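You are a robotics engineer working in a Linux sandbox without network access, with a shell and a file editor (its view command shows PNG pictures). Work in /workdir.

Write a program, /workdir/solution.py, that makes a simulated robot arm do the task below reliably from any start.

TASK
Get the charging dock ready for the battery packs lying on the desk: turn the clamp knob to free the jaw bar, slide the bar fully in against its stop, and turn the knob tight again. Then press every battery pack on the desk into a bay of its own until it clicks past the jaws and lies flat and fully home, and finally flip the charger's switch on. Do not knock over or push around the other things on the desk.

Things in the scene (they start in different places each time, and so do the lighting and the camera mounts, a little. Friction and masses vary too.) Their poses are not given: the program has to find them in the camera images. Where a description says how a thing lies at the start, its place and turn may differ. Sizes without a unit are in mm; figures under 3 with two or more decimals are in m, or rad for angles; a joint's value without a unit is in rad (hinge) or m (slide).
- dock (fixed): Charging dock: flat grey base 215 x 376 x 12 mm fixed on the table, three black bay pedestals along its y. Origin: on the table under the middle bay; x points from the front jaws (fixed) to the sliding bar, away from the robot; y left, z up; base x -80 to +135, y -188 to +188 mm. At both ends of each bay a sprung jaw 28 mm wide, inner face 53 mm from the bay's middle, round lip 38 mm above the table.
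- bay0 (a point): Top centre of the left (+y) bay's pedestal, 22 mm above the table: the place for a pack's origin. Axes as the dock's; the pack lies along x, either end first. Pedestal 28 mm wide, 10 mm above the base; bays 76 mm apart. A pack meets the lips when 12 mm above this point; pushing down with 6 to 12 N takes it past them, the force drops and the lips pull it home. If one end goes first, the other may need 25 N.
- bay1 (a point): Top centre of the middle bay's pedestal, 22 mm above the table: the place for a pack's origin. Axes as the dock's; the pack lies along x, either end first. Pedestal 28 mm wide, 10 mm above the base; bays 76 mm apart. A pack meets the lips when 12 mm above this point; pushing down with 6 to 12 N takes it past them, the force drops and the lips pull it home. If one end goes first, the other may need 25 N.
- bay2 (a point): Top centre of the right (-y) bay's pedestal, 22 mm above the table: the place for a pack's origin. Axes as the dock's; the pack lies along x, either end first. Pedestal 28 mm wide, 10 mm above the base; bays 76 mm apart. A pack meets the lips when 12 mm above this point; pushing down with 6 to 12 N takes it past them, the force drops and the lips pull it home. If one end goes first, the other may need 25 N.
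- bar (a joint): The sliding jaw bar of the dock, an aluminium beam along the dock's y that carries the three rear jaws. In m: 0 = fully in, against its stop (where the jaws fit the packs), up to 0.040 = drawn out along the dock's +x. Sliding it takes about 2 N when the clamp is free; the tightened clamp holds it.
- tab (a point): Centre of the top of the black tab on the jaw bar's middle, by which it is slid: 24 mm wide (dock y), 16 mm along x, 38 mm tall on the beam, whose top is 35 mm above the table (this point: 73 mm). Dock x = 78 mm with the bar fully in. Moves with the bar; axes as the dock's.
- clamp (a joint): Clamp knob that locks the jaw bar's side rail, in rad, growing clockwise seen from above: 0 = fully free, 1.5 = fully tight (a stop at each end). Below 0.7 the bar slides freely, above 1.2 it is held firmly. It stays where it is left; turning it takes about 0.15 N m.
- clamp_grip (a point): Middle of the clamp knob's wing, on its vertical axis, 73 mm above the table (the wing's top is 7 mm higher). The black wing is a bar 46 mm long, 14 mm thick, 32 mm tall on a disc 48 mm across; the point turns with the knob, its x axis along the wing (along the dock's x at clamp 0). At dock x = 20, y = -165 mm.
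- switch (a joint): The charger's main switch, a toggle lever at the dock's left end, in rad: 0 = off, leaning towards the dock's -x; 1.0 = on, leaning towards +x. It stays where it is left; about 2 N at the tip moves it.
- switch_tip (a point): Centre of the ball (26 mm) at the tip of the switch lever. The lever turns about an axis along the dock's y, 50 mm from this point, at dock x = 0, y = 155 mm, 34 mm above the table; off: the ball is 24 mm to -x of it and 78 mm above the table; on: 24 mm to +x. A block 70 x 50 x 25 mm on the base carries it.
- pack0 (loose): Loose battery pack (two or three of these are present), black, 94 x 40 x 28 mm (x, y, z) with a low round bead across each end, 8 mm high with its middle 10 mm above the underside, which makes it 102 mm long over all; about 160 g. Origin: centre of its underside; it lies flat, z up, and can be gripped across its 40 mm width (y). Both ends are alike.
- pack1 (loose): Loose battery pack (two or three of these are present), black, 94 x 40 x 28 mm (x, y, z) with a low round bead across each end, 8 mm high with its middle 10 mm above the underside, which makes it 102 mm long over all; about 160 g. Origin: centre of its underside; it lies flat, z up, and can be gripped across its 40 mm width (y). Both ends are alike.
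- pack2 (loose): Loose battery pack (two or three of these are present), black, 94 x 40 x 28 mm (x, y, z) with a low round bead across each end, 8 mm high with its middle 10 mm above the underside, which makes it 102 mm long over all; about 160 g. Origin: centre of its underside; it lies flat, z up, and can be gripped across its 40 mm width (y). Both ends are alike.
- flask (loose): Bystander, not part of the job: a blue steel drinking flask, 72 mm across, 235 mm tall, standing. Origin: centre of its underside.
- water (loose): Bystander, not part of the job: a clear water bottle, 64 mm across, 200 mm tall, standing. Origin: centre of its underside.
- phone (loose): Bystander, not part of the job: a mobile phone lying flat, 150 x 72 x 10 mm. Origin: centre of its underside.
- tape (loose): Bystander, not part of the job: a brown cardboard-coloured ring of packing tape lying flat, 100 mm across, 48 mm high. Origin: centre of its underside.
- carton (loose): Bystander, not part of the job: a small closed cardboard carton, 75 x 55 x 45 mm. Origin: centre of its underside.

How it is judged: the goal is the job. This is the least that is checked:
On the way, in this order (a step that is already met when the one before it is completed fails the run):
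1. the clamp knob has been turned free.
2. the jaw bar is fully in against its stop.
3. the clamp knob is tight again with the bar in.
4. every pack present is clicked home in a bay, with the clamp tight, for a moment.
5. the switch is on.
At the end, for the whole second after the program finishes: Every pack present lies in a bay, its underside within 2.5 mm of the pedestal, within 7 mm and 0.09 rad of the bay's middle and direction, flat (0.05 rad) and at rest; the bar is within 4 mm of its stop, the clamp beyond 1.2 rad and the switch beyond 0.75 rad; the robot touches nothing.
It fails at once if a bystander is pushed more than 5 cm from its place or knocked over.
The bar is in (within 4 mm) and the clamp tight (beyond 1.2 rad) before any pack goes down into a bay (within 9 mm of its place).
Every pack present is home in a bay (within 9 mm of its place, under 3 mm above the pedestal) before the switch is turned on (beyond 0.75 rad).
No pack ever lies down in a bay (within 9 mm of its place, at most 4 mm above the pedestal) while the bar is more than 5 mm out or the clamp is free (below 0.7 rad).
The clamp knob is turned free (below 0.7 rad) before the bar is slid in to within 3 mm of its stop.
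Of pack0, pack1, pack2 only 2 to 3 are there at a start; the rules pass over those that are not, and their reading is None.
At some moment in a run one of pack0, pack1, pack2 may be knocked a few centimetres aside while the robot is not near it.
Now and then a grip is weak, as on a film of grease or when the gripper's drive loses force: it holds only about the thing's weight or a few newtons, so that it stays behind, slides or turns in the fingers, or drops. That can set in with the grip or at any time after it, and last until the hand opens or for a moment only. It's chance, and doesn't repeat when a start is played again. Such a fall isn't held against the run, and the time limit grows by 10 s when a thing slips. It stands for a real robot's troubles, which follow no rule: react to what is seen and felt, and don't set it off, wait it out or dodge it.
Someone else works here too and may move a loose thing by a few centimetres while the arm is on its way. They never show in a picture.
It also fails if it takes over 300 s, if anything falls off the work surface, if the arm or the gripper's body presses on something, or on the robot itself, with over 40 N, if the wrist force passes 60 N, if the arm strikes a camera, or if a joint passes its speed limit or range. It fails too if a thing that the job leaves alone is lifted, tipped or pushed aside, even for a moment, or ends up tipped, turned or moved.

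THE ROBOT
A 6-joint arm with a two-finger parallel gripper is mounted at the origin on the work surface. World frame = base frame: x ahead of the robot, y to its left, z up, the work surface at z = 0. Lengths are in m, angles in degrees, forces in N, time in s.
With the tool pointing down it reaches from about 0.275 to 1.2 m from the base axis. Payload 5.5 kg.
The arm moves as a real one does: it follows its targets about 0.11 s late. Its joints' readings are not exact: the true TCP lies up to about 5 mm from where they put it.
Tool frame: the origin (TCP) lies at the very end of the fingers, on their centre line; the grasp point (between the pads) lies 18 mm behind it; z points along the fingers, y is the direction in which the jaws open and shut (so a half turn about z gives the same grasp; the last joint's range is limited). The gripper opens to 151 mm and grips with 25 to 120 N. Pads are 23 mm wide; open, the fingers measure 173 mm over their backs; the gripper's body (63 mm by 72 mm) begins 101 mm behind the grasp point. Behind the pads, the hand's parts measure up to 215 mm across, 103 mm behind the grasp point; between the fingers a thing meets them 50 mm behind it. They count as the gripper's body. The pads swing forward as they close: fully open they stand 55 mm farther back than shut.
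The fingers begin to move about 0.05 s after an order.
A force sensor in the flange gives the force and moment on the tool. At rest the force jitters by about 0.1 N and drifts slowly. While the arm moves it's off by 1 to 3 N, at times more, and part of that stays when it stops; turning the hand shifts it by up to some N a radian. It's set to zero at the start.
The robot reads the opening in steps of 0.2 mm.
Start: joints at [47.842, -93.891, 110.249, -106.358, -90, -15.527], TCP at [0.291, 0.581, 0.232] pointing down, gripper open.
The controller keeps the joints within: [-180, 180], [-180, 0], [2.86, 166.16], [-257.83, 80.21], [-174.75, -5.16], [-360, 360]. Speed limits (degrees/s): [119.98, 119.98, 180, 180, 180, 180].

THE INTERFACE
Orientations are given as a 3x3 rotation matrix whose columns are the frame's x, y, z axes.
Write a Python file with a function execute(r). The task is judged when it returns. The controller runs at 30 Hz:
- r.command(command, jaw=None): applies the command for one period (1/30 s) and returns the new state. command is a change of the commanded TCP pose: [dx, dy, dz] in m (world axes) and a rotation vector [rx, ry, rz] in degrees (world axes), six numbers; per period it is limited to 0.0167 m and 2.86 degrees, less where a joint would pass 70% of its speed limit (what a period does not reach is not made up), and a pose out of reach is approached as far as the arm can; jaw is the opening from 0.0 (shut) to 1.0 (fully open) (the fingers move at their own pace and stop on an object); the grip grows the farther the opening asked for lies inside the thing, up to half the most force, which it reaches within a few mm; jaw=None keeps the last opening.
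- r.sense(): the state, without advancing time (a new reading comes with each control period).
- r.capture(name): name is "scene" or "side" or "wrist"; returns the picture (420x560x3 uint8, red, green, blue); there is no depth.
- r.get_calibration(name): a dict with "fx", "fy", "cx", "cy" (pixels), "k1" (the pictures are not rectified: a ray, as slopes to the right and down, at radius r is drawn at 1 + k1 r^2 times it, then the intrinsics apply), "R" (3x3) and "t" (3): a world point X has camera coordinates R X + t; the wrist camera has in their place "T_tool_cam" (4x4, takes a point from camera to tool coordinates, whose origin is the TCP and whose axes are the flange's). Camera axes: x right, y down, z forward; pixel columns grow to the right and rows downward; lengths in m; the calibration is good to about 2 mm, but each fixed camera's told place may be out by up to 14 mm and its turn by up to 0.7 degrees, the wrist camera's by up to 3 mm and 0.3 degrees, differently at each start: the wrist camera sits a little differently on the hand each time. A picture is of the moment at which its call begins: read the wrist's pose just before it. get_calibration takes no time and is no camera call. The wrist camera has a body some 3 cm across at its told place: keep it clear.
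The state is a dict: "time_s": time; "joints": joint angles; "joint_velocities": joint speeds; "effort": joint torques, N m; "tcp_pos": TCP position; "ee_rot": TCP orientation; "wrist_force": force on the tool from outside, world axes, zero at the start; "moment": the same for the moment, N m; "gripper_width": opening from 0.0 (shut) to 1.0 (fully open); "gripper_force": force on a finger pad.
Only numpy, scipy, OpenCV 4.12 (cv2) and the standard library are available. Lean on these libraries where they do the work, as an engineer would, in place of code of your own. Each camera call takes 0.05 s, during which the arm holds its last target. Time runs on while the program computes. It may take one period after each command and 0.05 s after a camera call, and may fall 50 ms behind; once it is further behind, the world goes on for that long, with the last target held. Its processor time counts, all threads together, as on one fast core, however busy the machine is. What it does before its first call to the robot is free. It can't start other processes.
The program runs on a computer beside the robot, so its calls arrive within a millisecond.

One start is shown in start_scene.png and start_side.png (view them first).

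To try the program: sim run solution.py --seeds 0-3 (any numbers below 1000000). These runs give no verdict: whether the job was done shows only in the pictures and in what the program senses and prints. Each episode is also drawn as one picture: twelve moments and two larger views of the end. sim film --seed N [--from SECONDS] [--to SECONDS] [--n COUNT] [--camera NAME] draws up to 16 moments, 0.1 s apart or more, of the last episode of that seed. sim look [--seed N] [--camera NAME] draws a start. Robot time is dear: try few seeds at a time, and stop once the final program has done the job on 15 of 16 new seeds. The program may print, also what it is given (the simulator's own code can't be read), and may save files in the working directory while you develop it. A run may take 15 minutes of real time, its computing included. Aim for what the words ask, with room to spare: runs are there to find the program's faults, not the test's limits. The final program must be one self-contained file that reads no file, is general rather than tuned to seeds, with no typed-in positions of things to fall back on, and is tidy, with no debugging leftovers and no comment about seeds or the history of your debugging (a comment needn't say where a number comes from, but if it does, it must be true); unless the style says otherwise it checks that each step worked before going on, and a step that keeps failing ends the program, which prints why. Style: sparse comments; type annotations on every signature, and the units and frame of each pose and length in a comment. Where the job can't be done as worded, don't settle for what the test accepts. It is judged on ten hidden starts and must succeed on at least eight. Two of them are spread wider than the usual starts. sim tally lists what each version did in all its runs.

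View /workdir/start_scene.png

View /workdir/start_side.png

```bash
cd /workdir; ls -la; sim --help; sim run --help; sim look --help; sim film --help; nproc; python3 -c "import cv2, scipy, numpy; print(cv2.__version__, scipy.__version__, numpy.__version__)"; python3 --version
```

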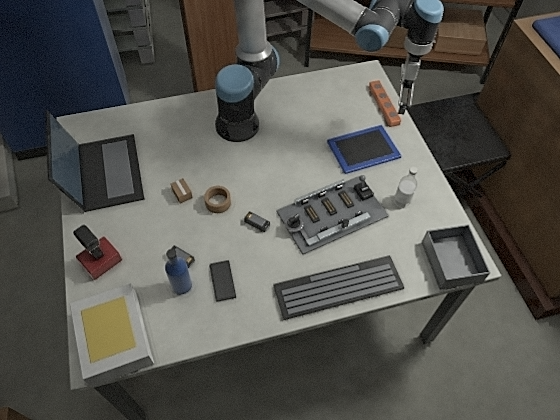

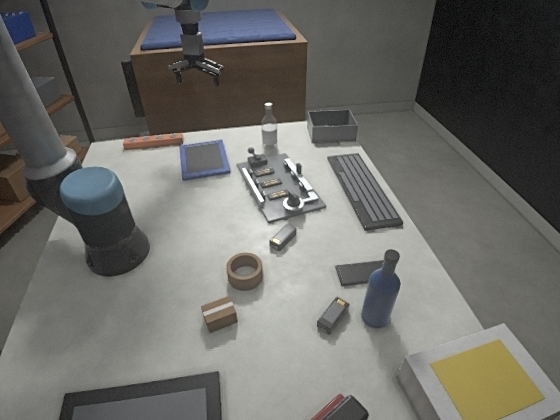

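```text
total 684
drwxr-xr-x  3 agent agent   4096 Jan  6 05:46 .
drwxr-xr-x 23 root  root    4096 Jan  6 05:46 ..
drwxr-xr-x  2 agent agent   4096 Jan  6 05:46 pics
-rw-r--r--  1 agent agent 370435 Jan  1  1970 start_scene.png
-rw-r--r--  1 agent agent 313149 Jan  1  1970 start_side.png
usage: sim [-h] {run,look,film,tally} ...

positional arguments:
  {run,look,film,tally}

options:
  -h, --help            show this help message and exit
usage: sim run [-h] [--seeds SEEDS] [--film] program

positional arguments:
  program

options:
  -h, --help     show this help message and exit
  --seeds SEEDS
  --film
usage: sim look [-h] [--seed SEED] [--camera CAMERA]

options:
  -h, --help       show this help message and exit
  --seed SEED
  --camera CAMERA
usage: sim film [-h] [--seed SEED] [--from START] [--to STOP] [--n N]
                [--camera CAMERA]

options:
  -h, --help       show this help message and exit
  --seed SEED
  --from START
  --to STOP
  --n N
  --camera CAMERA
4
4.12.0 1.16.1 2.3.5
Python 3.13.15
```

```bash
cd /workdir; sim tally; for s in 0 1 2 3 4 5 6 7; do sim look --seed $s --camera scene; done; sim look --seed 0 --camera wrist; ls -la pics
```

```text
no runs yet
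picture: /workdir/pics/look_1.png
picture: /workdir/pics/look_2.png
picture: /workdir/pics/look_3.png
picture: /workdir/pics/look_4.png
picture: /workdir/pics/look_5.png
picture: /workdir/pics/look_6.png
picture: /workdir/pics/look_7.png
picture: /workdir/pics/look_8.png
picture: /workdir/pics/look_9.png
total 3196
drwxr-xr-x 2 agent agent   4096 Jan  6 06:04 .
drwxr-xr-x 3 agent agent   4096 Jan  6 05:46 ..
-rw-r--r-- 1 agent agent 358322 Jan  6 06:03 look_1.png
-rw-r--r-- 1 agent agent 369831 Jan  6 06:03 look_2.png
-rw-r--r-- 1 agent agent 365959 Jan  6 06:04 look_3.png
-rw-r--r-- 1 agent agent 362472 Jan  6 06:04 look_4.png
-rw-r--r-- 1 agent agent 363170 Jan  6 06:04 look_5.png
-rw-r--r-- 1 agent agent 371041 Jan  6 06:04 look_6.png
-rw-r--r-- 1 agent agent 362479 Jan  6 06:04 look_7.png
-rw-r--r-- 1 agent agent 351940 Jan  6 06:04 look_8.png
-rw-r--r-- 1 agent agent 341138 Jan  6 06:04 look_9.png
```

```bash
cd /workdir; mkdir -p dev; cat > dev/mont.py <<'E'
import sys,cv2,numpy as np
out=sys.argv[1]; n=int(sys.argv[2]); sc=float(sys.argv[3])
ims=[cv2.resize(cv2.imread(f),None,fx=sc,fy=sc,interpolation=cv2.INTER_CUBIC) for f in sys.argv[4:]]
while len(ims)%n: ims.append(ims[0]*0)
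cv2.imwrite(out,np.vstack([np.hstack(ims[i:i+n]) for i in range(0,len(ims),n)]))
E
python3 dev/mont.py dev/m.png 3 1.15 pics/look_[1-9].png
```

View /workdir/dev/m.png

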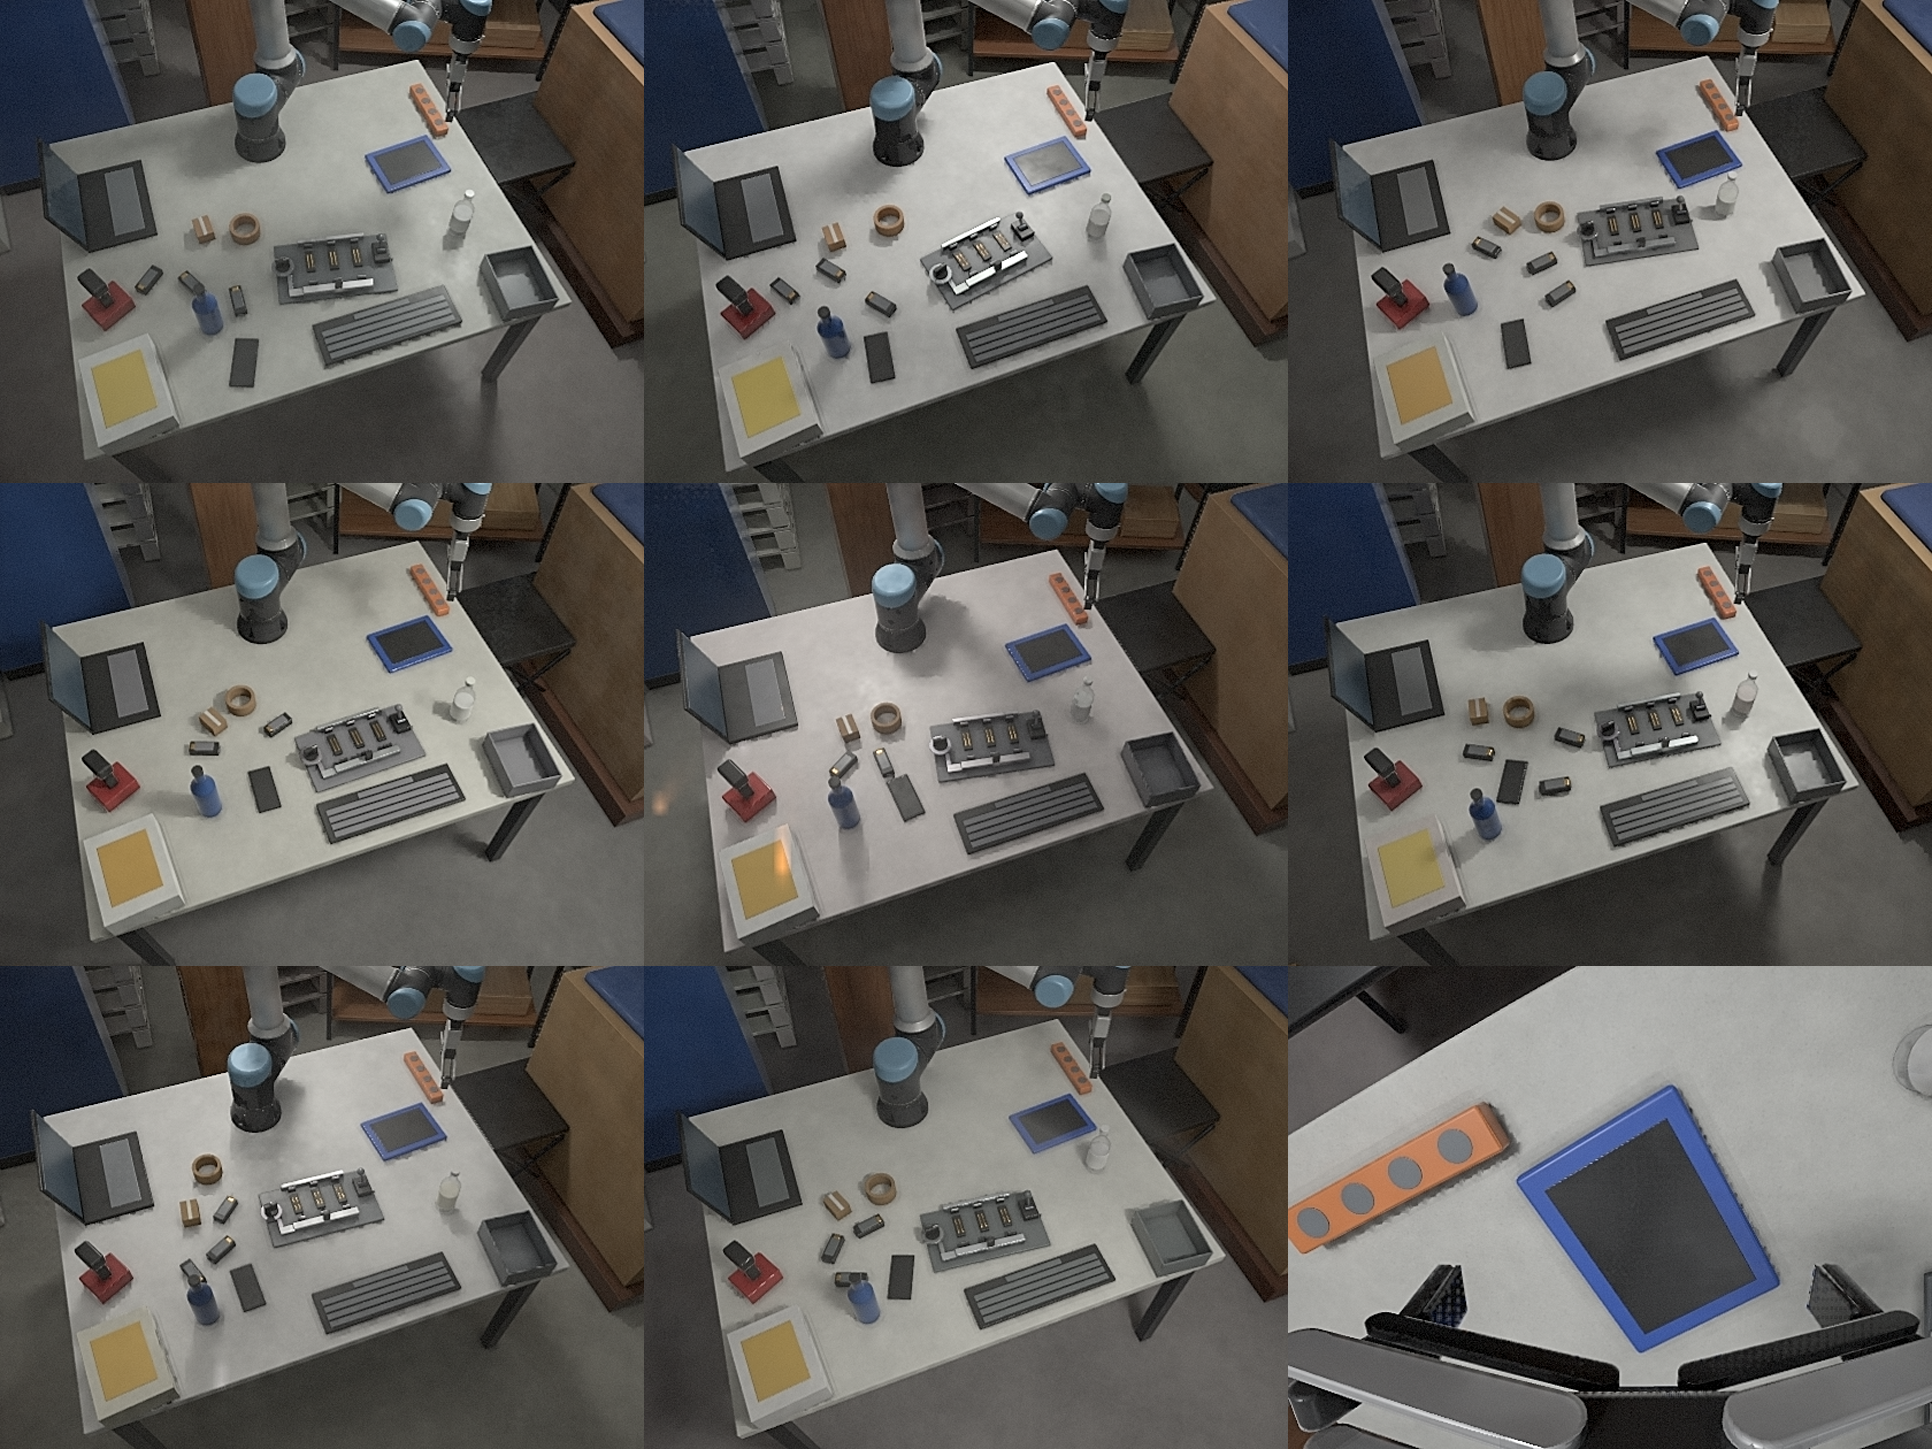

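```bash
cd /workdir; cat > dev/e0.py <<'E'
import numpy as np, cv2, pickle
def execute(r):
    np.set_printoptions(precision=4,suppress=True)
    for n in ("scene","side","wrist"):
        c=r.get_calibration(n); print(n,c)
        if 'R' in c: print('pos',-np.array(c['R']).T@np.array(c['t']))
    print(r.sense())
    ims=[]
    for j in (0.6,0.4,0.265,0.0):
        for i in range(25):
            s=r.command([0]*6,j)
            if i%3==0: print(j,i,round(s['time_s'],3),s['gripper_width'],s['gripper_force'],s['tcp_pos'])
        ims.append(r.capture('wrist')[...,::-1])
    cv2.imwrite('jaws.png',np.vstack([np.hstack(ims[:2]),np.hstack(ims[2:])]))
E
sim run dev/e0.py --seeds 0; ls . dev
```

```text
seed 0: ran (4.83 s)
  peaks (forces smoothed over 0.04 s; joint_speed as a share of its limit): {'wrist_N': 0.21, 'joint_speed': 0.0}
  printed:
    scene {'fx': 510.38404531351273, 'fy': 510.38404531351273, 'cx': 279.7306209182517, 'cy': 210.7969036124945, 'k1': 0.008550112094616232, 'R': array([[ 0.3241,  0.946 ,  0.0075],
           [ 0.789 , -0.2659, -0.5539],
           [-0.522 ,  0.1854, -0.8325]]), 't': array([-0.2392, -0.3457,  2.2086])}
    pos [ 1.5032 -0.2752  1.6491]
    side {'fx': 360.4244098461266, 'fy': 360.4244098461266, 'cx': 280.8873191371176, 'cy': 205.74122273259493, 'k1': -0.07614754875191924, 'R': array([[ 0.9816, -0.1909,  0.0008],
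           [-0.1168, -0.6041, -0.7883],
           [ 0.1509,  0.7737, -0.6153]]), 't': array([-0.5197,  0.1505,  1.0608])}
    pos [ 0.3676 -0.829   0.7718]
    wrist {'fx': 385.0432645698892, 'fy': 385.0432645698892, 'cx': 287.9412162071304, 'cy': 212.57268936605914, 'k1': -0.04075644055786916, 'T_tool_cam': array([[ 0.0003, -0.9327, -0.3606,  0.0986],
           [ 1.    ,  0.0001,  0.0005, -0.0066],
           [-0.0004, -0.3606,  0.9327, -0.2229],
           [ 0.    ,  0.    ,  0.    ,  1.    ]])}
    {'time_s': 0.0, 'joints': array([  47.8418,  -93.8907,  110.2489, -106.3581,  -90.0001,  -15.5277]), 'joint_velocities': array([ 0.0895, -0.0502, -0.185 , -0.0623, -0.1601,  0.0163]), 'effort': array([  0.0115, -40.375 , -47.1688,  -4.5274,   0.0097,   0.0062]), 'tcp_pos': array([0.2914, 0.5811, 0.232 ]), 'ee_rot': array([[ 0.4482,  0.8939,  0.    ],
           [ 0.8939, -0.4482, -0.    ],
           [-0.    ,  0.    , -1.    ]]), 'wrist_force': array([0., 0., 0.]), 'moment': array([-0.0001, -0.0009,  0.0005]), 'gripper_force': 0.0, 'gripper_width': 0.9994827586206897}
    0.6 0 0.033 0.9994827586206897 0.0 [0.2914 0.5811 0.232 ]
    0.6 3 0.133 0.9467241379310346 0.0 [0.2914 0.5811 0.232 ]
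    0.6 6 0.233 0.858793103448276 0.0 [0.2914 0.5811 0.232 ]
    0.6 9 0.333 0.7474137931034484 0.0 [0.2914 0.5811 0.232 ]
    0.6 12 0.433 0.6169827586206897 0.0 [0.2914 0.5811 0.232 ]
    0.6 15 0.533 0.599396551724138 0.0 [0.2914 0.5811 0.232 ]
    0.6 18 0.633 0.599396551724138 0.0 [0.2914 0.5811 0.232 ]
    0.6 21 0.733 0.599396551724138 0.0 [0.2914 0.5811 0.232 ]
    0.6 24 0.833 0.599396551724138 0.0 [0.2914 0.5811 0.232 ]
    0.4 0 0.917 0.599396551724138 0.0 [0.2914 0.5811 0.232 ]
    0.4 3 1.017 0.5231896551724138 0.0 [0.2914 0.5811 0.232 ]
    0.4 6 1.117 0.41620689655172416 0.0 [0.2914 0.5811 0.232 ]
    0.4 9 1.217 0.4000862068965518 0.0 [0.2914 0.5811 0.232 ]
    0.4 12 1.317 0.4000862068965518 0.0 [0.2914 0.5811 0.232 ]
    0.4 15 1.417 0.4000862068965518 0.0 [0.2914 0.5811 0.232 ]
    0.4 18 1.517 0.4000862068965518 0.0 [0.2914 0.5811 0.232 ]
    0.4 21 1.617 0.4000862068965518 0.0 [0.2914 0.5811 0.232 ]
    0.4 24 1.717 0.4000862068965518 0.0 [0.2914 0.5811 0.232 ]
    0.265 0 1.8 0.4000862068965518 0.0 [0.2914 0.5811 0.232 ]
    0.265 3 1.9 0.3224137931034483 0.0 [0.2914 0.5811 0.232 ]
    0.265 6 2.0 0.2652586206896552 0.0 [0.2914 0.5811 0.232 ]
    0.265 9 2.1 0.2652586206896552 0.0 [0.2914 0.5811 0.232 ]
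    0.265 12 2.2 0.2652586206896552 0.0 [0.2914 0.5811 0.232 ]
    0.265 15 2.3 0.2652586206896552 0.0 [0.2914 0.5811 0.232 ]
    0.265 18 2.4 0.2652586206896552 0.0 [0.2914 0.5811 0.232 ]
    0.265 21 2.5 0.2652586206896552 0.0 [0.2914 0.5811 0.232 ]
    0.265 24 2.6 0.2652586206896552 0.0 [0.2914 0.5811 0.232 ]
    0.0 0 2.683 0.2652586206896552 0.0 [0.2914 0.5811 0.232 ]
    0.0 3 2.783 0.18758620689655175 0.0 [0.2914 0.5811 0.232 ]
    0.0 6 2.883 0.08206896551724138 0.0 [0.2914 0.5811 0.232 ]
    0.0 9 2.983 0.0014655172413793106 0.0 [0.2914 0.5811 0.232 ]
    0.0 12 3.083 0.0 0.0 [0.2914 0.5811 0.232 ]
    0.0 15 3.183 0.0 0.0 [0.2914 0.5811 0.232 ]
    0.0 18 3.283 0.0 0.0 [0.2914 0.5811 0.232 ]
    0.0 21 3.383 0.0 0.0 [0.2914 0.5811 0.232 ]
    0.0 24 3.483 -0.0 0.0 [0.2914 0.5811 0.232 ]
seed 0 drawn, picture: /workdir/pics/film_1_0.png
1 run
.:
dev
jaws.png
pics
start_scene.png
start_side.png

dev:
e0.py
m.png
mont.py
```

View /workdir/jaws.png

View /workdir/pics/film_1_0.png

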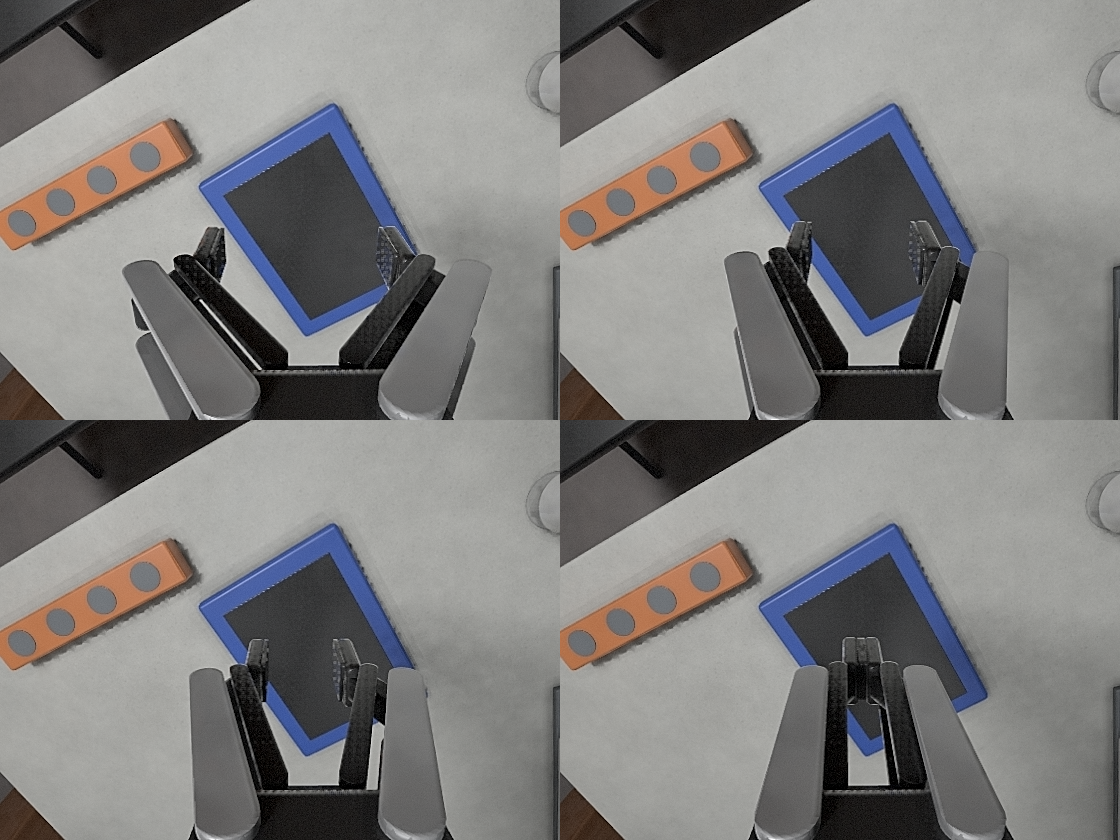

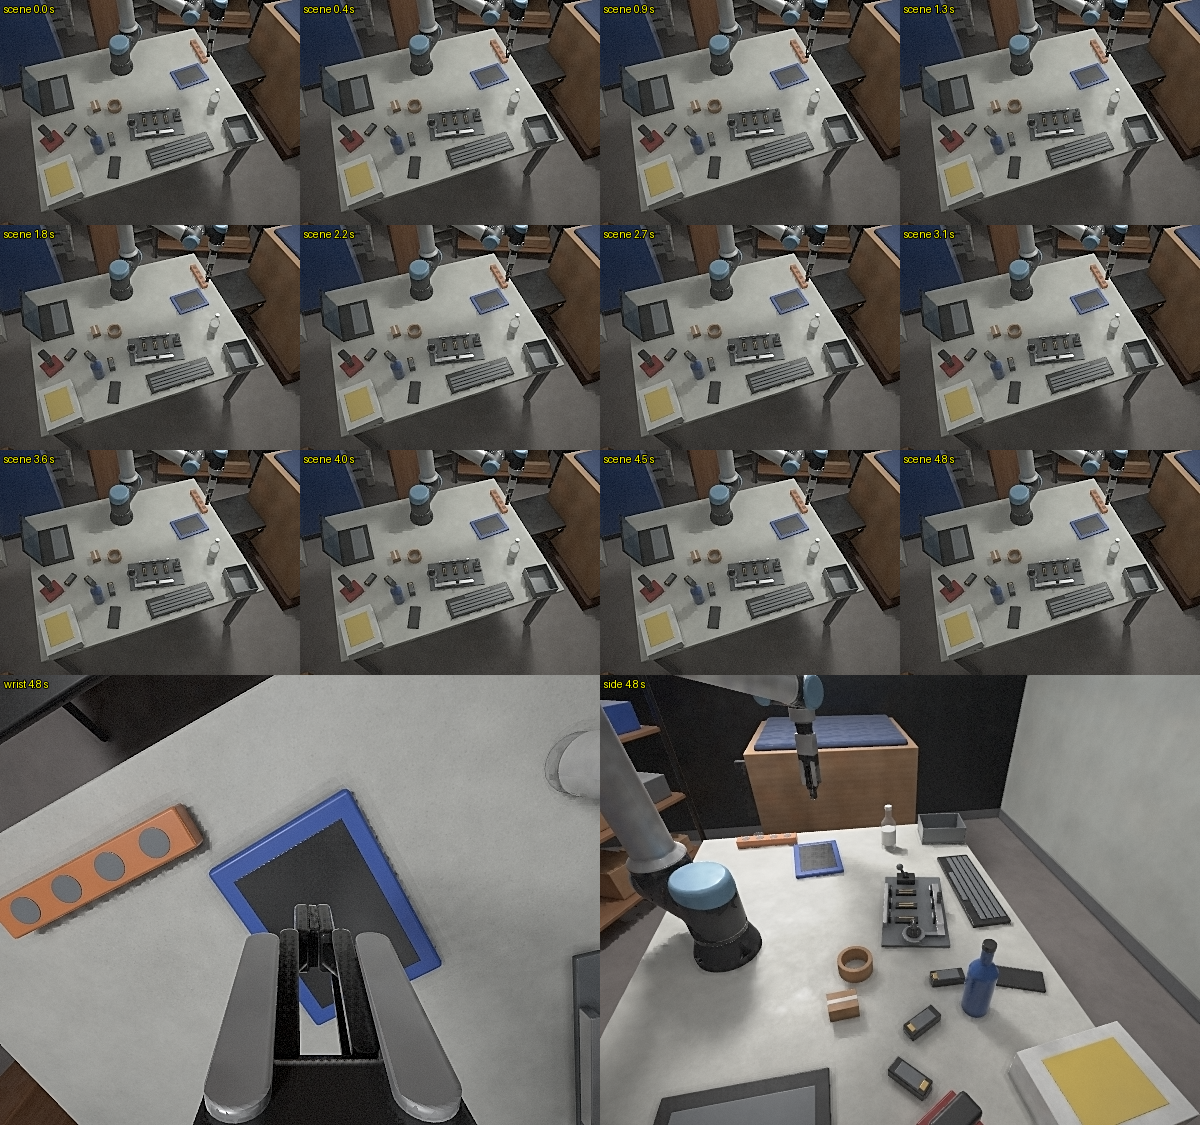

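```bash
cd /workdir; mv jaws.png dev/; cat > dev/rect.py <<'E'
import numpy as np,cv2
R=np.array([[ 0.3241,  0.946 ,  0.0075],[ 0.789 , -0.2659, -0.5539],[-0.522 ,  0.1854, -0.8325]]);t=np.array([-0.2392, -0.3457,  2.2086])
xs=np.arange(1.1,-0.1,-0.003);ys=np.arange(0.8,-1.0,-0.003)
X,Y=np.meshgrid(xs,ys,indexing='ij');P=np.stack([X,Y,0*X+.01],-1)@R.T+t
u=(510.38*P[...,0]/P[...,2]+279.7).astype('f4');v=(510.38*P[...,1]/P[...,2]+210.8).astype('f4')
o=[]
for i in range(1,7):
    a=cv2.remap(cv2.imread(f'pics/look_{i}.png'),u,v,cv2.INTER_CUBIC)
    for x in np.arange(0,1.1,.2):
        for y in np.arange(-.8,.8,.2): cv2.drawMarker(a,(int((.8-y)/.003),int((1.1-x)/.003)),(0,0,255),0,6)
    o.append(a)
cv2.imwrite('dev/m.png',np.vstack([np.hstack(o[:3]),np.hstack(o[3:])]))
E
python3 dev/rect.py
```

View /workdir/dev/m.png

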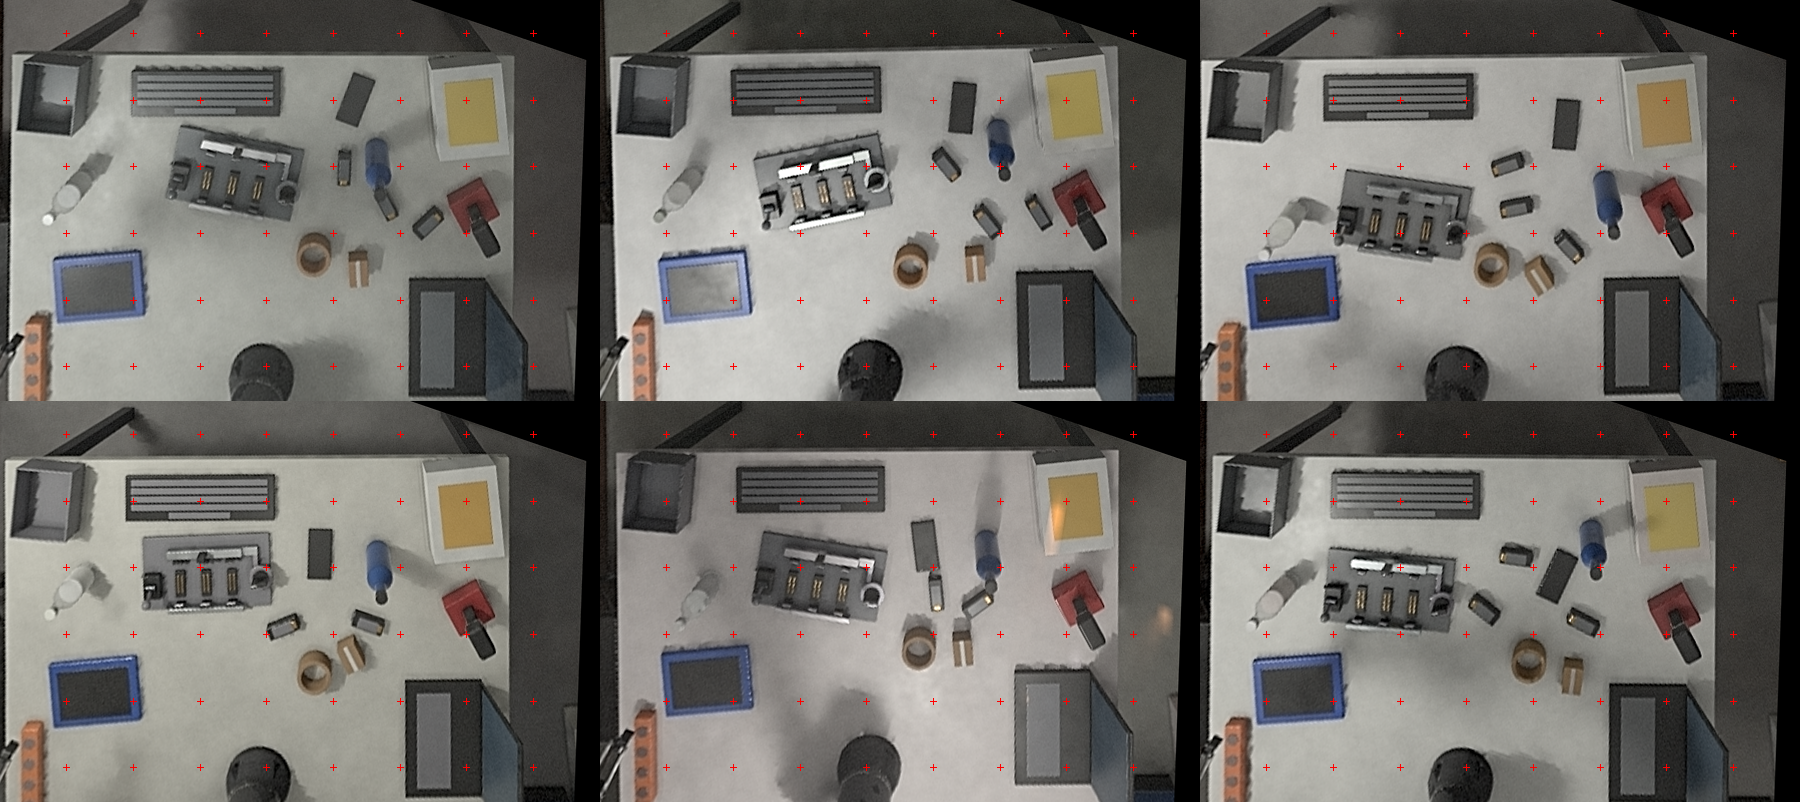

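```bash
cd /workdir; mkdir -p data; cat > dev/e1.py <<'E'
import numpy as np, cv2, pickle
from scipy.spatial.transform import Rotation as Ro
def down(yaw):
    c,s=np.cos(yaw),np.sin(yaw); return np.array([[c,s,0],[s,-c,0],[0,0,-1.]])
def execute(r):
    s=r.sense(); p=np.array(s['tcp_pos']); R=np.array(s['ee_rot'])
    cal={n:r.get_calibration(n) for n in ('scene','side','wrist')}
    D=dict(cal=cal,scene=r.capture('scene'),side=r.capture('side'),w=[])
    def go(q,yaw,jaw=None):
        nonlocal p,R
        q=np.array(q);Q=down(np.radians(yaw)); rv=Ro.from_matrix(Q@R.T).as_rotvec(degrees=True)
        n=int(max(np.linalg.norm(q-p)/0.22,np.linalg.norm(rv)/45,.4)*30)+1
        u=np.diff((1-np.cos(np.linspace(0,np.pi,n+1)))/2)
        for d in u: r.command(list((q-p)*d)+list(rv*d),jaw)
        p,R=q,Q
        for i in range(12): s=r.command([0]*6,jaw)
        print(np.round(s['tcp_pos']-q,5),np.round(s['wrist_force'],2),np.round(s['joints'],1))
        D['w'].append((s,r.capture('wrist')))
    go([.33,.5,.33],50)
    go([.5,.15,.30],0)
    go([.5,.15,.12],0)
    go([.5,.15,.12],0,0.0)
    go([.5,.15,.12],90,1.0)
    go([.5,.15,.30],60)
    go([.48,-.15,.30],0)
    go([.48,-.4,.30],0)
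    pickle.dump(D,open('data/s_%d.pkl'%int(cal['wrist']['fx']*1000),'wb'))
E
sim run dev/e1.py --seeds 1-4; ls -lt data
```

```text
seed 1: ran (14.07 s)
  peaks (forces smoothed over 0.04 s; joint_speed as a share of its limit): {'wrist_N': 2.55, 'joint_speed': 0.39}
  printed:
    [ 1.e-05 -1.e-05  1.e-05] [-1.29 -0.27  0.02] [  39.7 -100.8  106.2  -95.4  -90.   -10.3]
    [ 1.e-05 -0.e+00  0.e+00] [-6.16 -0.09 -0.09] [  -2.8 -108.6  114.8  -96.3  -90.    -2.8]
    [-0.e+00 -0.e+00 -1.e-05] [-6.33 -0.67  0.05] [  -2.8 -102.9  129.8 -116.9  -90.    -2.8]
    [-0. -0.  0.] [-6.34 -0.54  0.05] [  -2.8 -102.9  129.8 -116.9  -90.    -2.8]
    [-0. -0.  0.] [2.06 2.3  0.53] [  -2.8 -102.9  129.8 -116.9  -90.   -92.8]
    [ 1.e-05 -0.e+00  1.e-05] [ 0.04 -0.06 -0.17] [  -2.8 -108.6  114.8  -96.3  -90.   -62.8]
    [ 0.e+00 -1.e-05 -0.e+00] [-5.85 -0.06  0.12] [ -37.6 -110.7  116.2  -95.5  -90.   -37.6]
    [-0.e+00 -1.e-05 -1.e-05] [-6.38  0.    0.48] [-56.  -97.9 106.8 -98.9 -90.  -56. ]
seed 2: ran (14.07 s)
  peaks (forces smoothed over 0.04 s; joint_speed as a share of its limit): {'wrist_N': 2.54, 'joint_speed': 0.39}
  printed:
    [ 1.e-05 -1.e-05  1.e-05] [-0.35 -0.49  0.07] [  39.7 -100.8  106.2  -95.4  -90.   -10.3]
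    [ 1.e-05 -0.e+00  0.e+00] [-1.87 -1.33  0.17] [  -2.8 -108.6  114.8  -96.3  -90.    -2.8]
    [-0.e+00  0.e+00 -1.e-05] [-1.6  -1.07  0.57] [  -2.8 -102.9  129.8 -116.9  -90.    -2.8]
    [ 0.  0. -0.] [-1.59 -1.27  0.4 ] [  -2.8 -102.9  129.8 -116.9  -90.    -2.8]
    [0. 0. 0.] [ 0.35  0.68 -0.08] [  -2.8 -102.9  129.8 -116.9  -90.   -92.8]
    [ 1.e-05 -0.e+00  1.e-05] [-0.02 -0.5  -0.32] [  -2.8 -108.6  114.8  -96.3  -90.   -62.8]
    [ 0.e+00 -1.e-05  0.e+00] [-1.93 -1.22 -0.12] [ -37.6 -110.7  116.2  -95.5  -90.   -37.6]
    [ 0.e+00 -0.e+00 -1.e-05] [-1.95 -1.17 -0.01] [-56.  -97.9 106.8 -98.9 -90.  -56. ]
seed 3: ran (14.07 s)
  peaks (forces smoothed over 0.04 s; joint_speed as a share of its limit): {'wrist_N': 2.55, 'joint_speed': 0.39}; upsets: ['pack0 was moved 25 mm at 4.0 s']
  printed:
    [ 1.e-05 -1.e-05  1.e-05] [ 0.35 -0.34 -0.65] [  39.7 -100.8  106.2  -95.4  -90.   -10.3]
    [ 0.e+00 -1.e-05 -0.e+00] [ 0.33 -1.89 -0.17] [  -2.8 -108.6  114.8  -96.3  -90.    -2.8]
    [ 0. -0. -0.] [ 0.15 -1.89  0.11] [  -2.8 -102.9  129.8 -116.9  -90.    -2.8]
    [0. 0. 0.] [ 0.16 -2.01 -0.01] [  -2.8 -102.9  129.8 -116.9  -90.    -2.8]
    [ 0. -0.  0.] [-0.7   0.4  -0.01] [  -2.8 -102.9  129.8 -116.9  -90.   -92.8]
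    [ 1.e-05 -1.e-05  1.e-05] [-0.04 -0.31 -0.62] [  -2.8 -108.6  114.9  -96.3  -90.   -62.8]
    [ 0.e+00 -1.e-05 -0.e+00] [ 0.44 -1.63 -0.07] [ -37.6 -110.7  116.2  -95.5  -90.   -37.6]
    [ 0.e+00 -1.e-05 -1.e-05] [ 0.23 -1.48 -0.51] [-56.  -97.9 106.8 -98.9 -90.  -56. ]
seed 4: ran (14.07 s)
  peaks (forces smoothed over 0.04 s; joint_speed as a share of its limit): {'wrist_N': 2.55, 'joint_speed': 0.39}
  printed:
    [ 1.e-05 -0.e+00  2.e-05] [0.   1.43 0.07] [  39.7 -100.8  106.2  -95.4  -90.   -10.3]
    [ 0.e+00 -1.e-05  0.e+00] [-0.04  5.23  0.23] [  -2.8 -108.6  114.8  -96.3  -90.    -2.8]
    [-1.e-05  0.e+00 -1.e-05] [-0.03  4.75  0.02] [  -2.8 -102.9  129.8 -116.9  -90.    -2.8]
    [0. 0. 0.] [0.04 4.82 0.24] [  -2.8 -102.9  129.8 -116.9  -90.    -2.8]
    [1.e-05 0.e+00 0.e+00] [ 1.76 -1.14 -0.13] [  -2.8 -102.9  129.8 -116.9  -90.   -92.8]
    [1.e-05 1.e-05 1.e-05] [ 0.22  0.47 -0.31] [  -2.8 -108.6  114.8  -96.3  -90.   -62.8]
    [ 0.e+00 -1.e-05 -0.e+00] [-0.06  5.18  0.08] [ -37.6 -110.7  116.2  -95.5  -90.   -37.6]
    [ 0.e+00 -1.e-05 -0.e+00] [-0.16  5.05 -0.03] [-56.  -97.9 106.8 -98.9 -90.  -56. ]
seed 1 drawn, picture: /workdir/pics/film_5_1.png
seed 2 drawn, picture: /workdir/pics/film_5_2.png
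seed 3 drawn, picture: /workdir/pics/film_5_3.png
seed 4 drawn, picture: /workdir/pics/film_5_4.png
4 run
total 6900
-rw-r--r-- 1 agent agent 7061900 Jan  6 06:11 s_385043.pkl
```

```bash
cd /workdir; python3 - <<'E'
import pickle,cv2,numpy as np
D=pickle.load(open('data/s_385043.pkl','rb'))
print(D['cal'])
ims=[w[1][...,::-1] for w in D['w']]+[D['side'][...,::-1]]
cv2.imwrite('dev/m.png',np.vstack([np.hstack(ims[i:i+3]) for i in (0,3,6)]))
cv2.imwrite('dev/a.png',cv2.resize(ims[2],None,fx=3,fy=3,interpolation=cv2.INTER_CUBIC))
E
```

View /workdir/dev/m.png

View /workdir/dev/a.png

```text
{'scene': {'fx': 510.38404531351273, 'fy': 510.38404531351273, 'cx': 279.7306209182517, 'cy': 210.7969036124945, 'k1': 0.008550112094616232, 'R': array([[ 0.32211403,  0.94667086, -0.00753843],
       [ 0.77899035, -0.26956727, -0.56613383],
       [-0.53797452,  0.17648728, -0.82427887]]), 't': array([-0.23676968, -0.3254228 ,  2.20953995])}, 'side': {'fx': 360.4244098461266, 'fy': 360.4244098461266, 'cx': 280.8873191371176, 'cy': 205.74122273259493, 'k1': -0.07614754875191924, 'R': array([[ 0.98919356, -0.14656756, -0.00374845],
       [-0.09456841, -0.6182936 , -0.78023704],
       [ 0.11203979,  0.77215994, -0.62547271]]), 't': array([-0.49939658,  0.1391559 ,  1.11153922])}, 'wrist': {'fx': 385.0432645698892, 'fy': 385.0432645698892, 'cx': 287.9412162071304, 'cy': 212.57268936605914, 'k1': -0.04075644055786916, 'T_tool_cam': array([[ 2.64645286e-04, -9.32725564e-01, -3.60586956e-01,
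         9.86100512e-02],
       [ 9.99999874e-01,  9.34333561e-05,  4.92246240e-04,
        -6.61915951e-03],
       [-4.25439803e-04, -3.60587041e-01,  9.32725471e-01,
        -2.22942872e-01],
       [ 0.00000000e+00,  0.00000000e+00,  0.00000000e+00,
         1.00000000e+00]])}}
```

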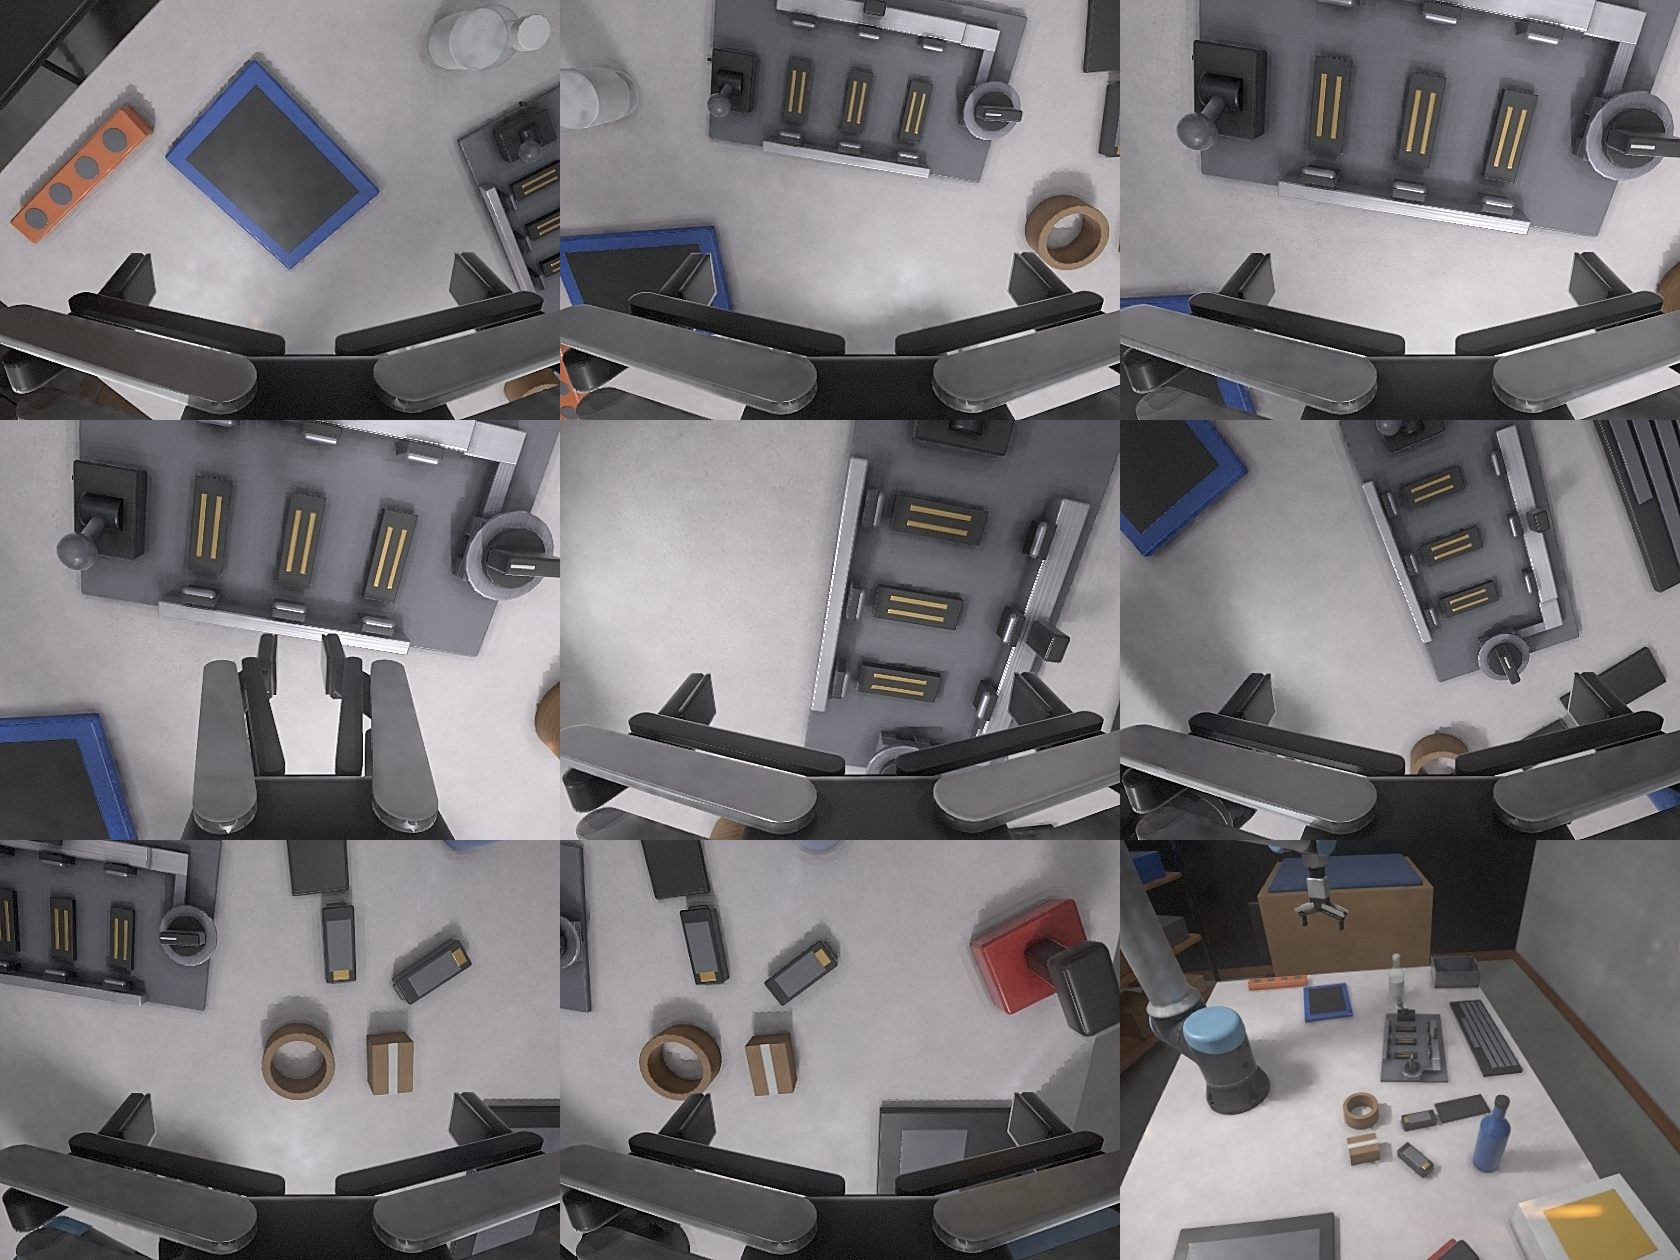

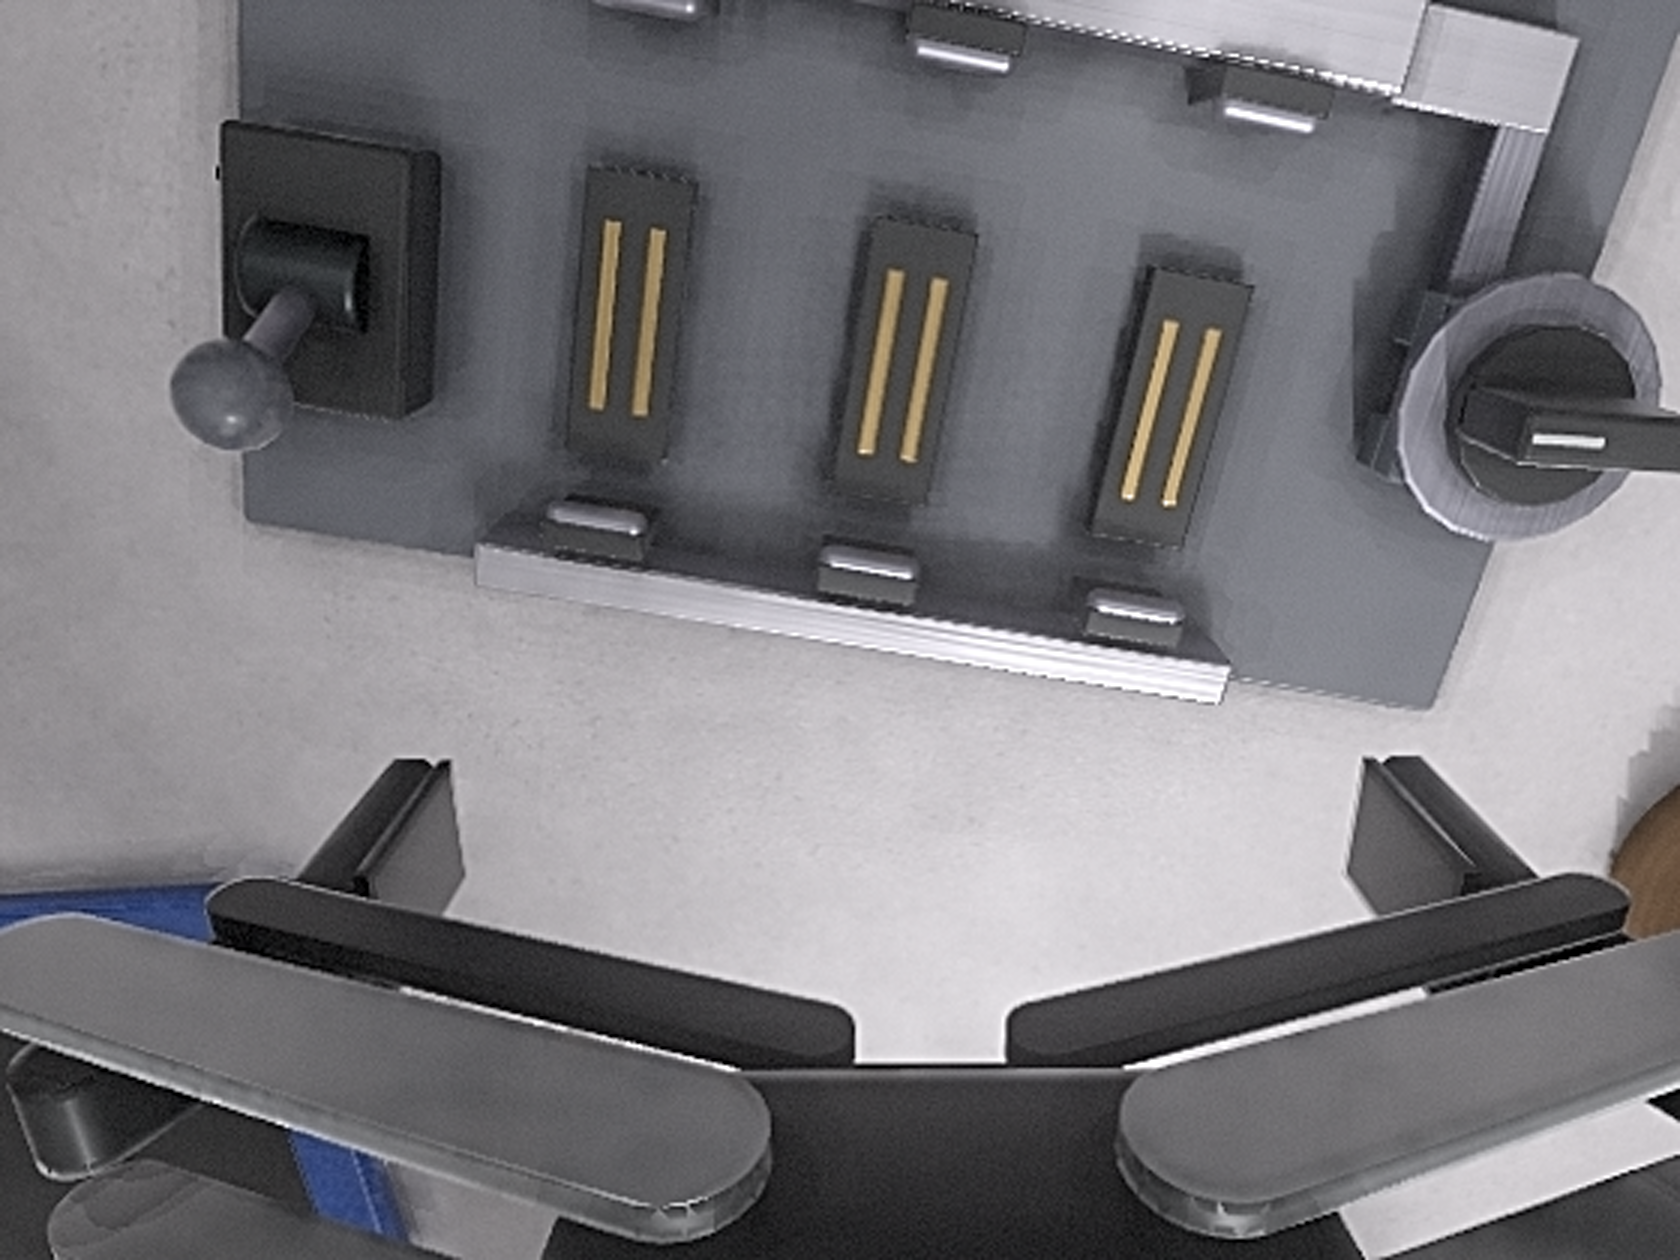

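```bash
cd /workdir; cat > dev/lib0.py <<'E'
import pickle,cv2,numpy as np
class V:
    def __init__(s,img,cal,st=None):
        s.img=img;s.c=cal
        if st is None: s.R=np.array(cal['R']);s.t=np.array(cal['t'])
        else:
            T=np.eye(4);T[:3,:3]=st['ee_rot'];T[:3,3]=st['tcp_pos'];T=np.linalg.inv(T@cal['T_tool_cam']);s.R=T[:3,:3];s.t=T[:3,3]
    def proj(s,P):
        q=P@s.R.T+s.t;n=q[...,:2]/q[...,2:];n=n*(1+s.c['k1']*(n**2).sum(-1,keepdims=True))
        return n*[s.c['fx'],s.c['fy']]+[s.c['cx'],s.c['cy']]
    def rect(s,x,y,yaw,z,hx,hy,res,grid=.01):
        X,Y=np.meshgrid(np.arange(hx,-hx,-res),np.arange(hy,-hy,-res),indexing='ij');c,n=np.cos(yaw),np.sin(yaw)
        uv=s.proj(np.stack([x+c*X-n*Y,y+n*X+c*Y,0*X+z],-1)).astype('f4')
        a=cv2.remap(s.img[...,::-1].copy(),uv[...,0],uv[...,1],cv2.INTER_CUBIC)
        for i in range(-30,31):
            for j in range(-30,31):
                cv2.circle(a,(int(round((hy+j*grid)/res)),int(round((hx+i*grid)/res))),2 if i%5==0 and j%5==0 else 1,(0,255,0) if i==0 or j==0 else (0,0,255),-1)
        return a
E
python3 - <<'E'
import sys;sys.path.insert(0,'dev')
from lib0 import *
D=pickle.load(open('data/s_385043.pkl','rb'))
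vs=[V(i,D['cal']['wrist'],s) for s,i in D['w']]
for k,z in ((1,.0225),(2,.0225),(4,.0225),(5,.0225),(6,.0285),(7,.0285)):
    v=vs[k];X,Y=np.meshgrid(np.arange(.35,.65,.0005),np.arange(-.45,.35,.0005),indexing='ij')
    uv=v.proj(np.stack([X,Y,0*X+z],-1)).astype('f4');a=cv2.remap(v.img,uv[...,0],uv[...,1],1).astype(int)
    m=((a[...,0]-a[...,2]>35)&(a[...,1]>.75*a[...,0])).astype('u1')
    for c in cv2.findContours(m,0,1)[0]:
        if cv2.contourArea(c)>200:
            (cy,cx),(w,h),an=cv2.minAreaRect(c);print(k,np.round([350+cx/2,-450+cy/2,w/2,h/2,an],1),a[int(cx),int(cy)])
E
```

```text
1 [568.2 226.4   3.2  45.2   9.8] [141 125  99]
1 [566.  214.6   3.1  44.7   9.6] [144 129 103]
1 [555.2 151.7   3.9  46.3  10.1] [166 149 121]
1 [553.3 140.    3.6  46.3   9.5] [158 142 116]
1 [542.5  77.1   4.3  46.8   9.1] [183 167 138]
1 [540.5  65.2   3.5  45.9   9.5] [179 164 138]
1 [ 383.2 -167.8   66.5  106.5   90. ] [115 110 110]
2 [568.  226.8   4.3  48.8   9.5] [152 130  92]
2 [565.7 215.1   4.   48.4   9.5] [157 136  98]
2 [555.  152.4   4.7  49.7   9.5] [178 154 113]
2 [553.  140.6   4.4  49.6   9.5] [180 157 117]
2 [542.3  77.8   4.8  49.4   9.6] [200 176 132]
2 [540.3  66.    4.5  49.2   9.6] [193 169 129]
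2 [ 390.1 -103.3   43.4   19.4   74.6] [107  84  66]
4 [567.5 227.7   3.9  48.7   9.9] [144 123  86]
4 [565.3 216.1   3.8  48.3   9.5] [147 127  93]
4 [554.9 153.2   4.6  49.7   9.7] [179 156 116]
4 [552.9 141.4   4.5  49.2   9.5] [188 166 127]
4 [542.2  78.4   4.3  48.4   9.9] [176 156 121]
4 [540.   66.7   4.1  47.8   9.7] [175 156 123]
4 [ 357.5 -114.8   15.    29.5   90. ] [119  98  82]
5 [568.5 226.5   2.8  44.6   9.9] [138 123  98]
5 [566.2 214.7   2.5  44.    9.7] [142 128 103]
5 [555.5 151.8   3.6  45.8   9.7] [156 140 113]
5 [553.2 140.    3.5  46.2   9.5] [159 143 117]
5 [542.7  77.    3.1  45.2   9.6] [174 158 133]
5 [540.3  65.3   2.5  43.3   9.9] [167 153 129]
5 [ 378.9 -134.    19.7   61.2   13.8] [140 121 102]
6 [540.2  71.4   3.   42.2   9.5] [143 128 102]
6 [ 517.9 -360.3   18.6   11.3   53.1] [128 106  69]
6 [ 494.6 -211.2   12.4   19.8   85.2] [165 138  92]
6 [ 387.9 -149.9   51.    94.4   71. ] [159 154 156]
6 [ 373.7 -271.1   49.3   17.5   84.3] [129 108  89]
6 [ 375.1 -306.7   51.9   15.1   84.2] [130 109  90]
7 [ 516.2 -361.3   20.    11.6   54.5] [154 128  83]
7 [ 492.9 -212.7   12.2   19.9   84.8] [143 118  72]
7 [ 382.5 -150.2   65.    98.5   90. ] [118 113 113]
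7 [ 373.2 -264.1   47.9   15.6   85. ] [125 104  85]
7 [ 374.9 -300.3   51.7   18.5   83.7] [122 100  81]
```

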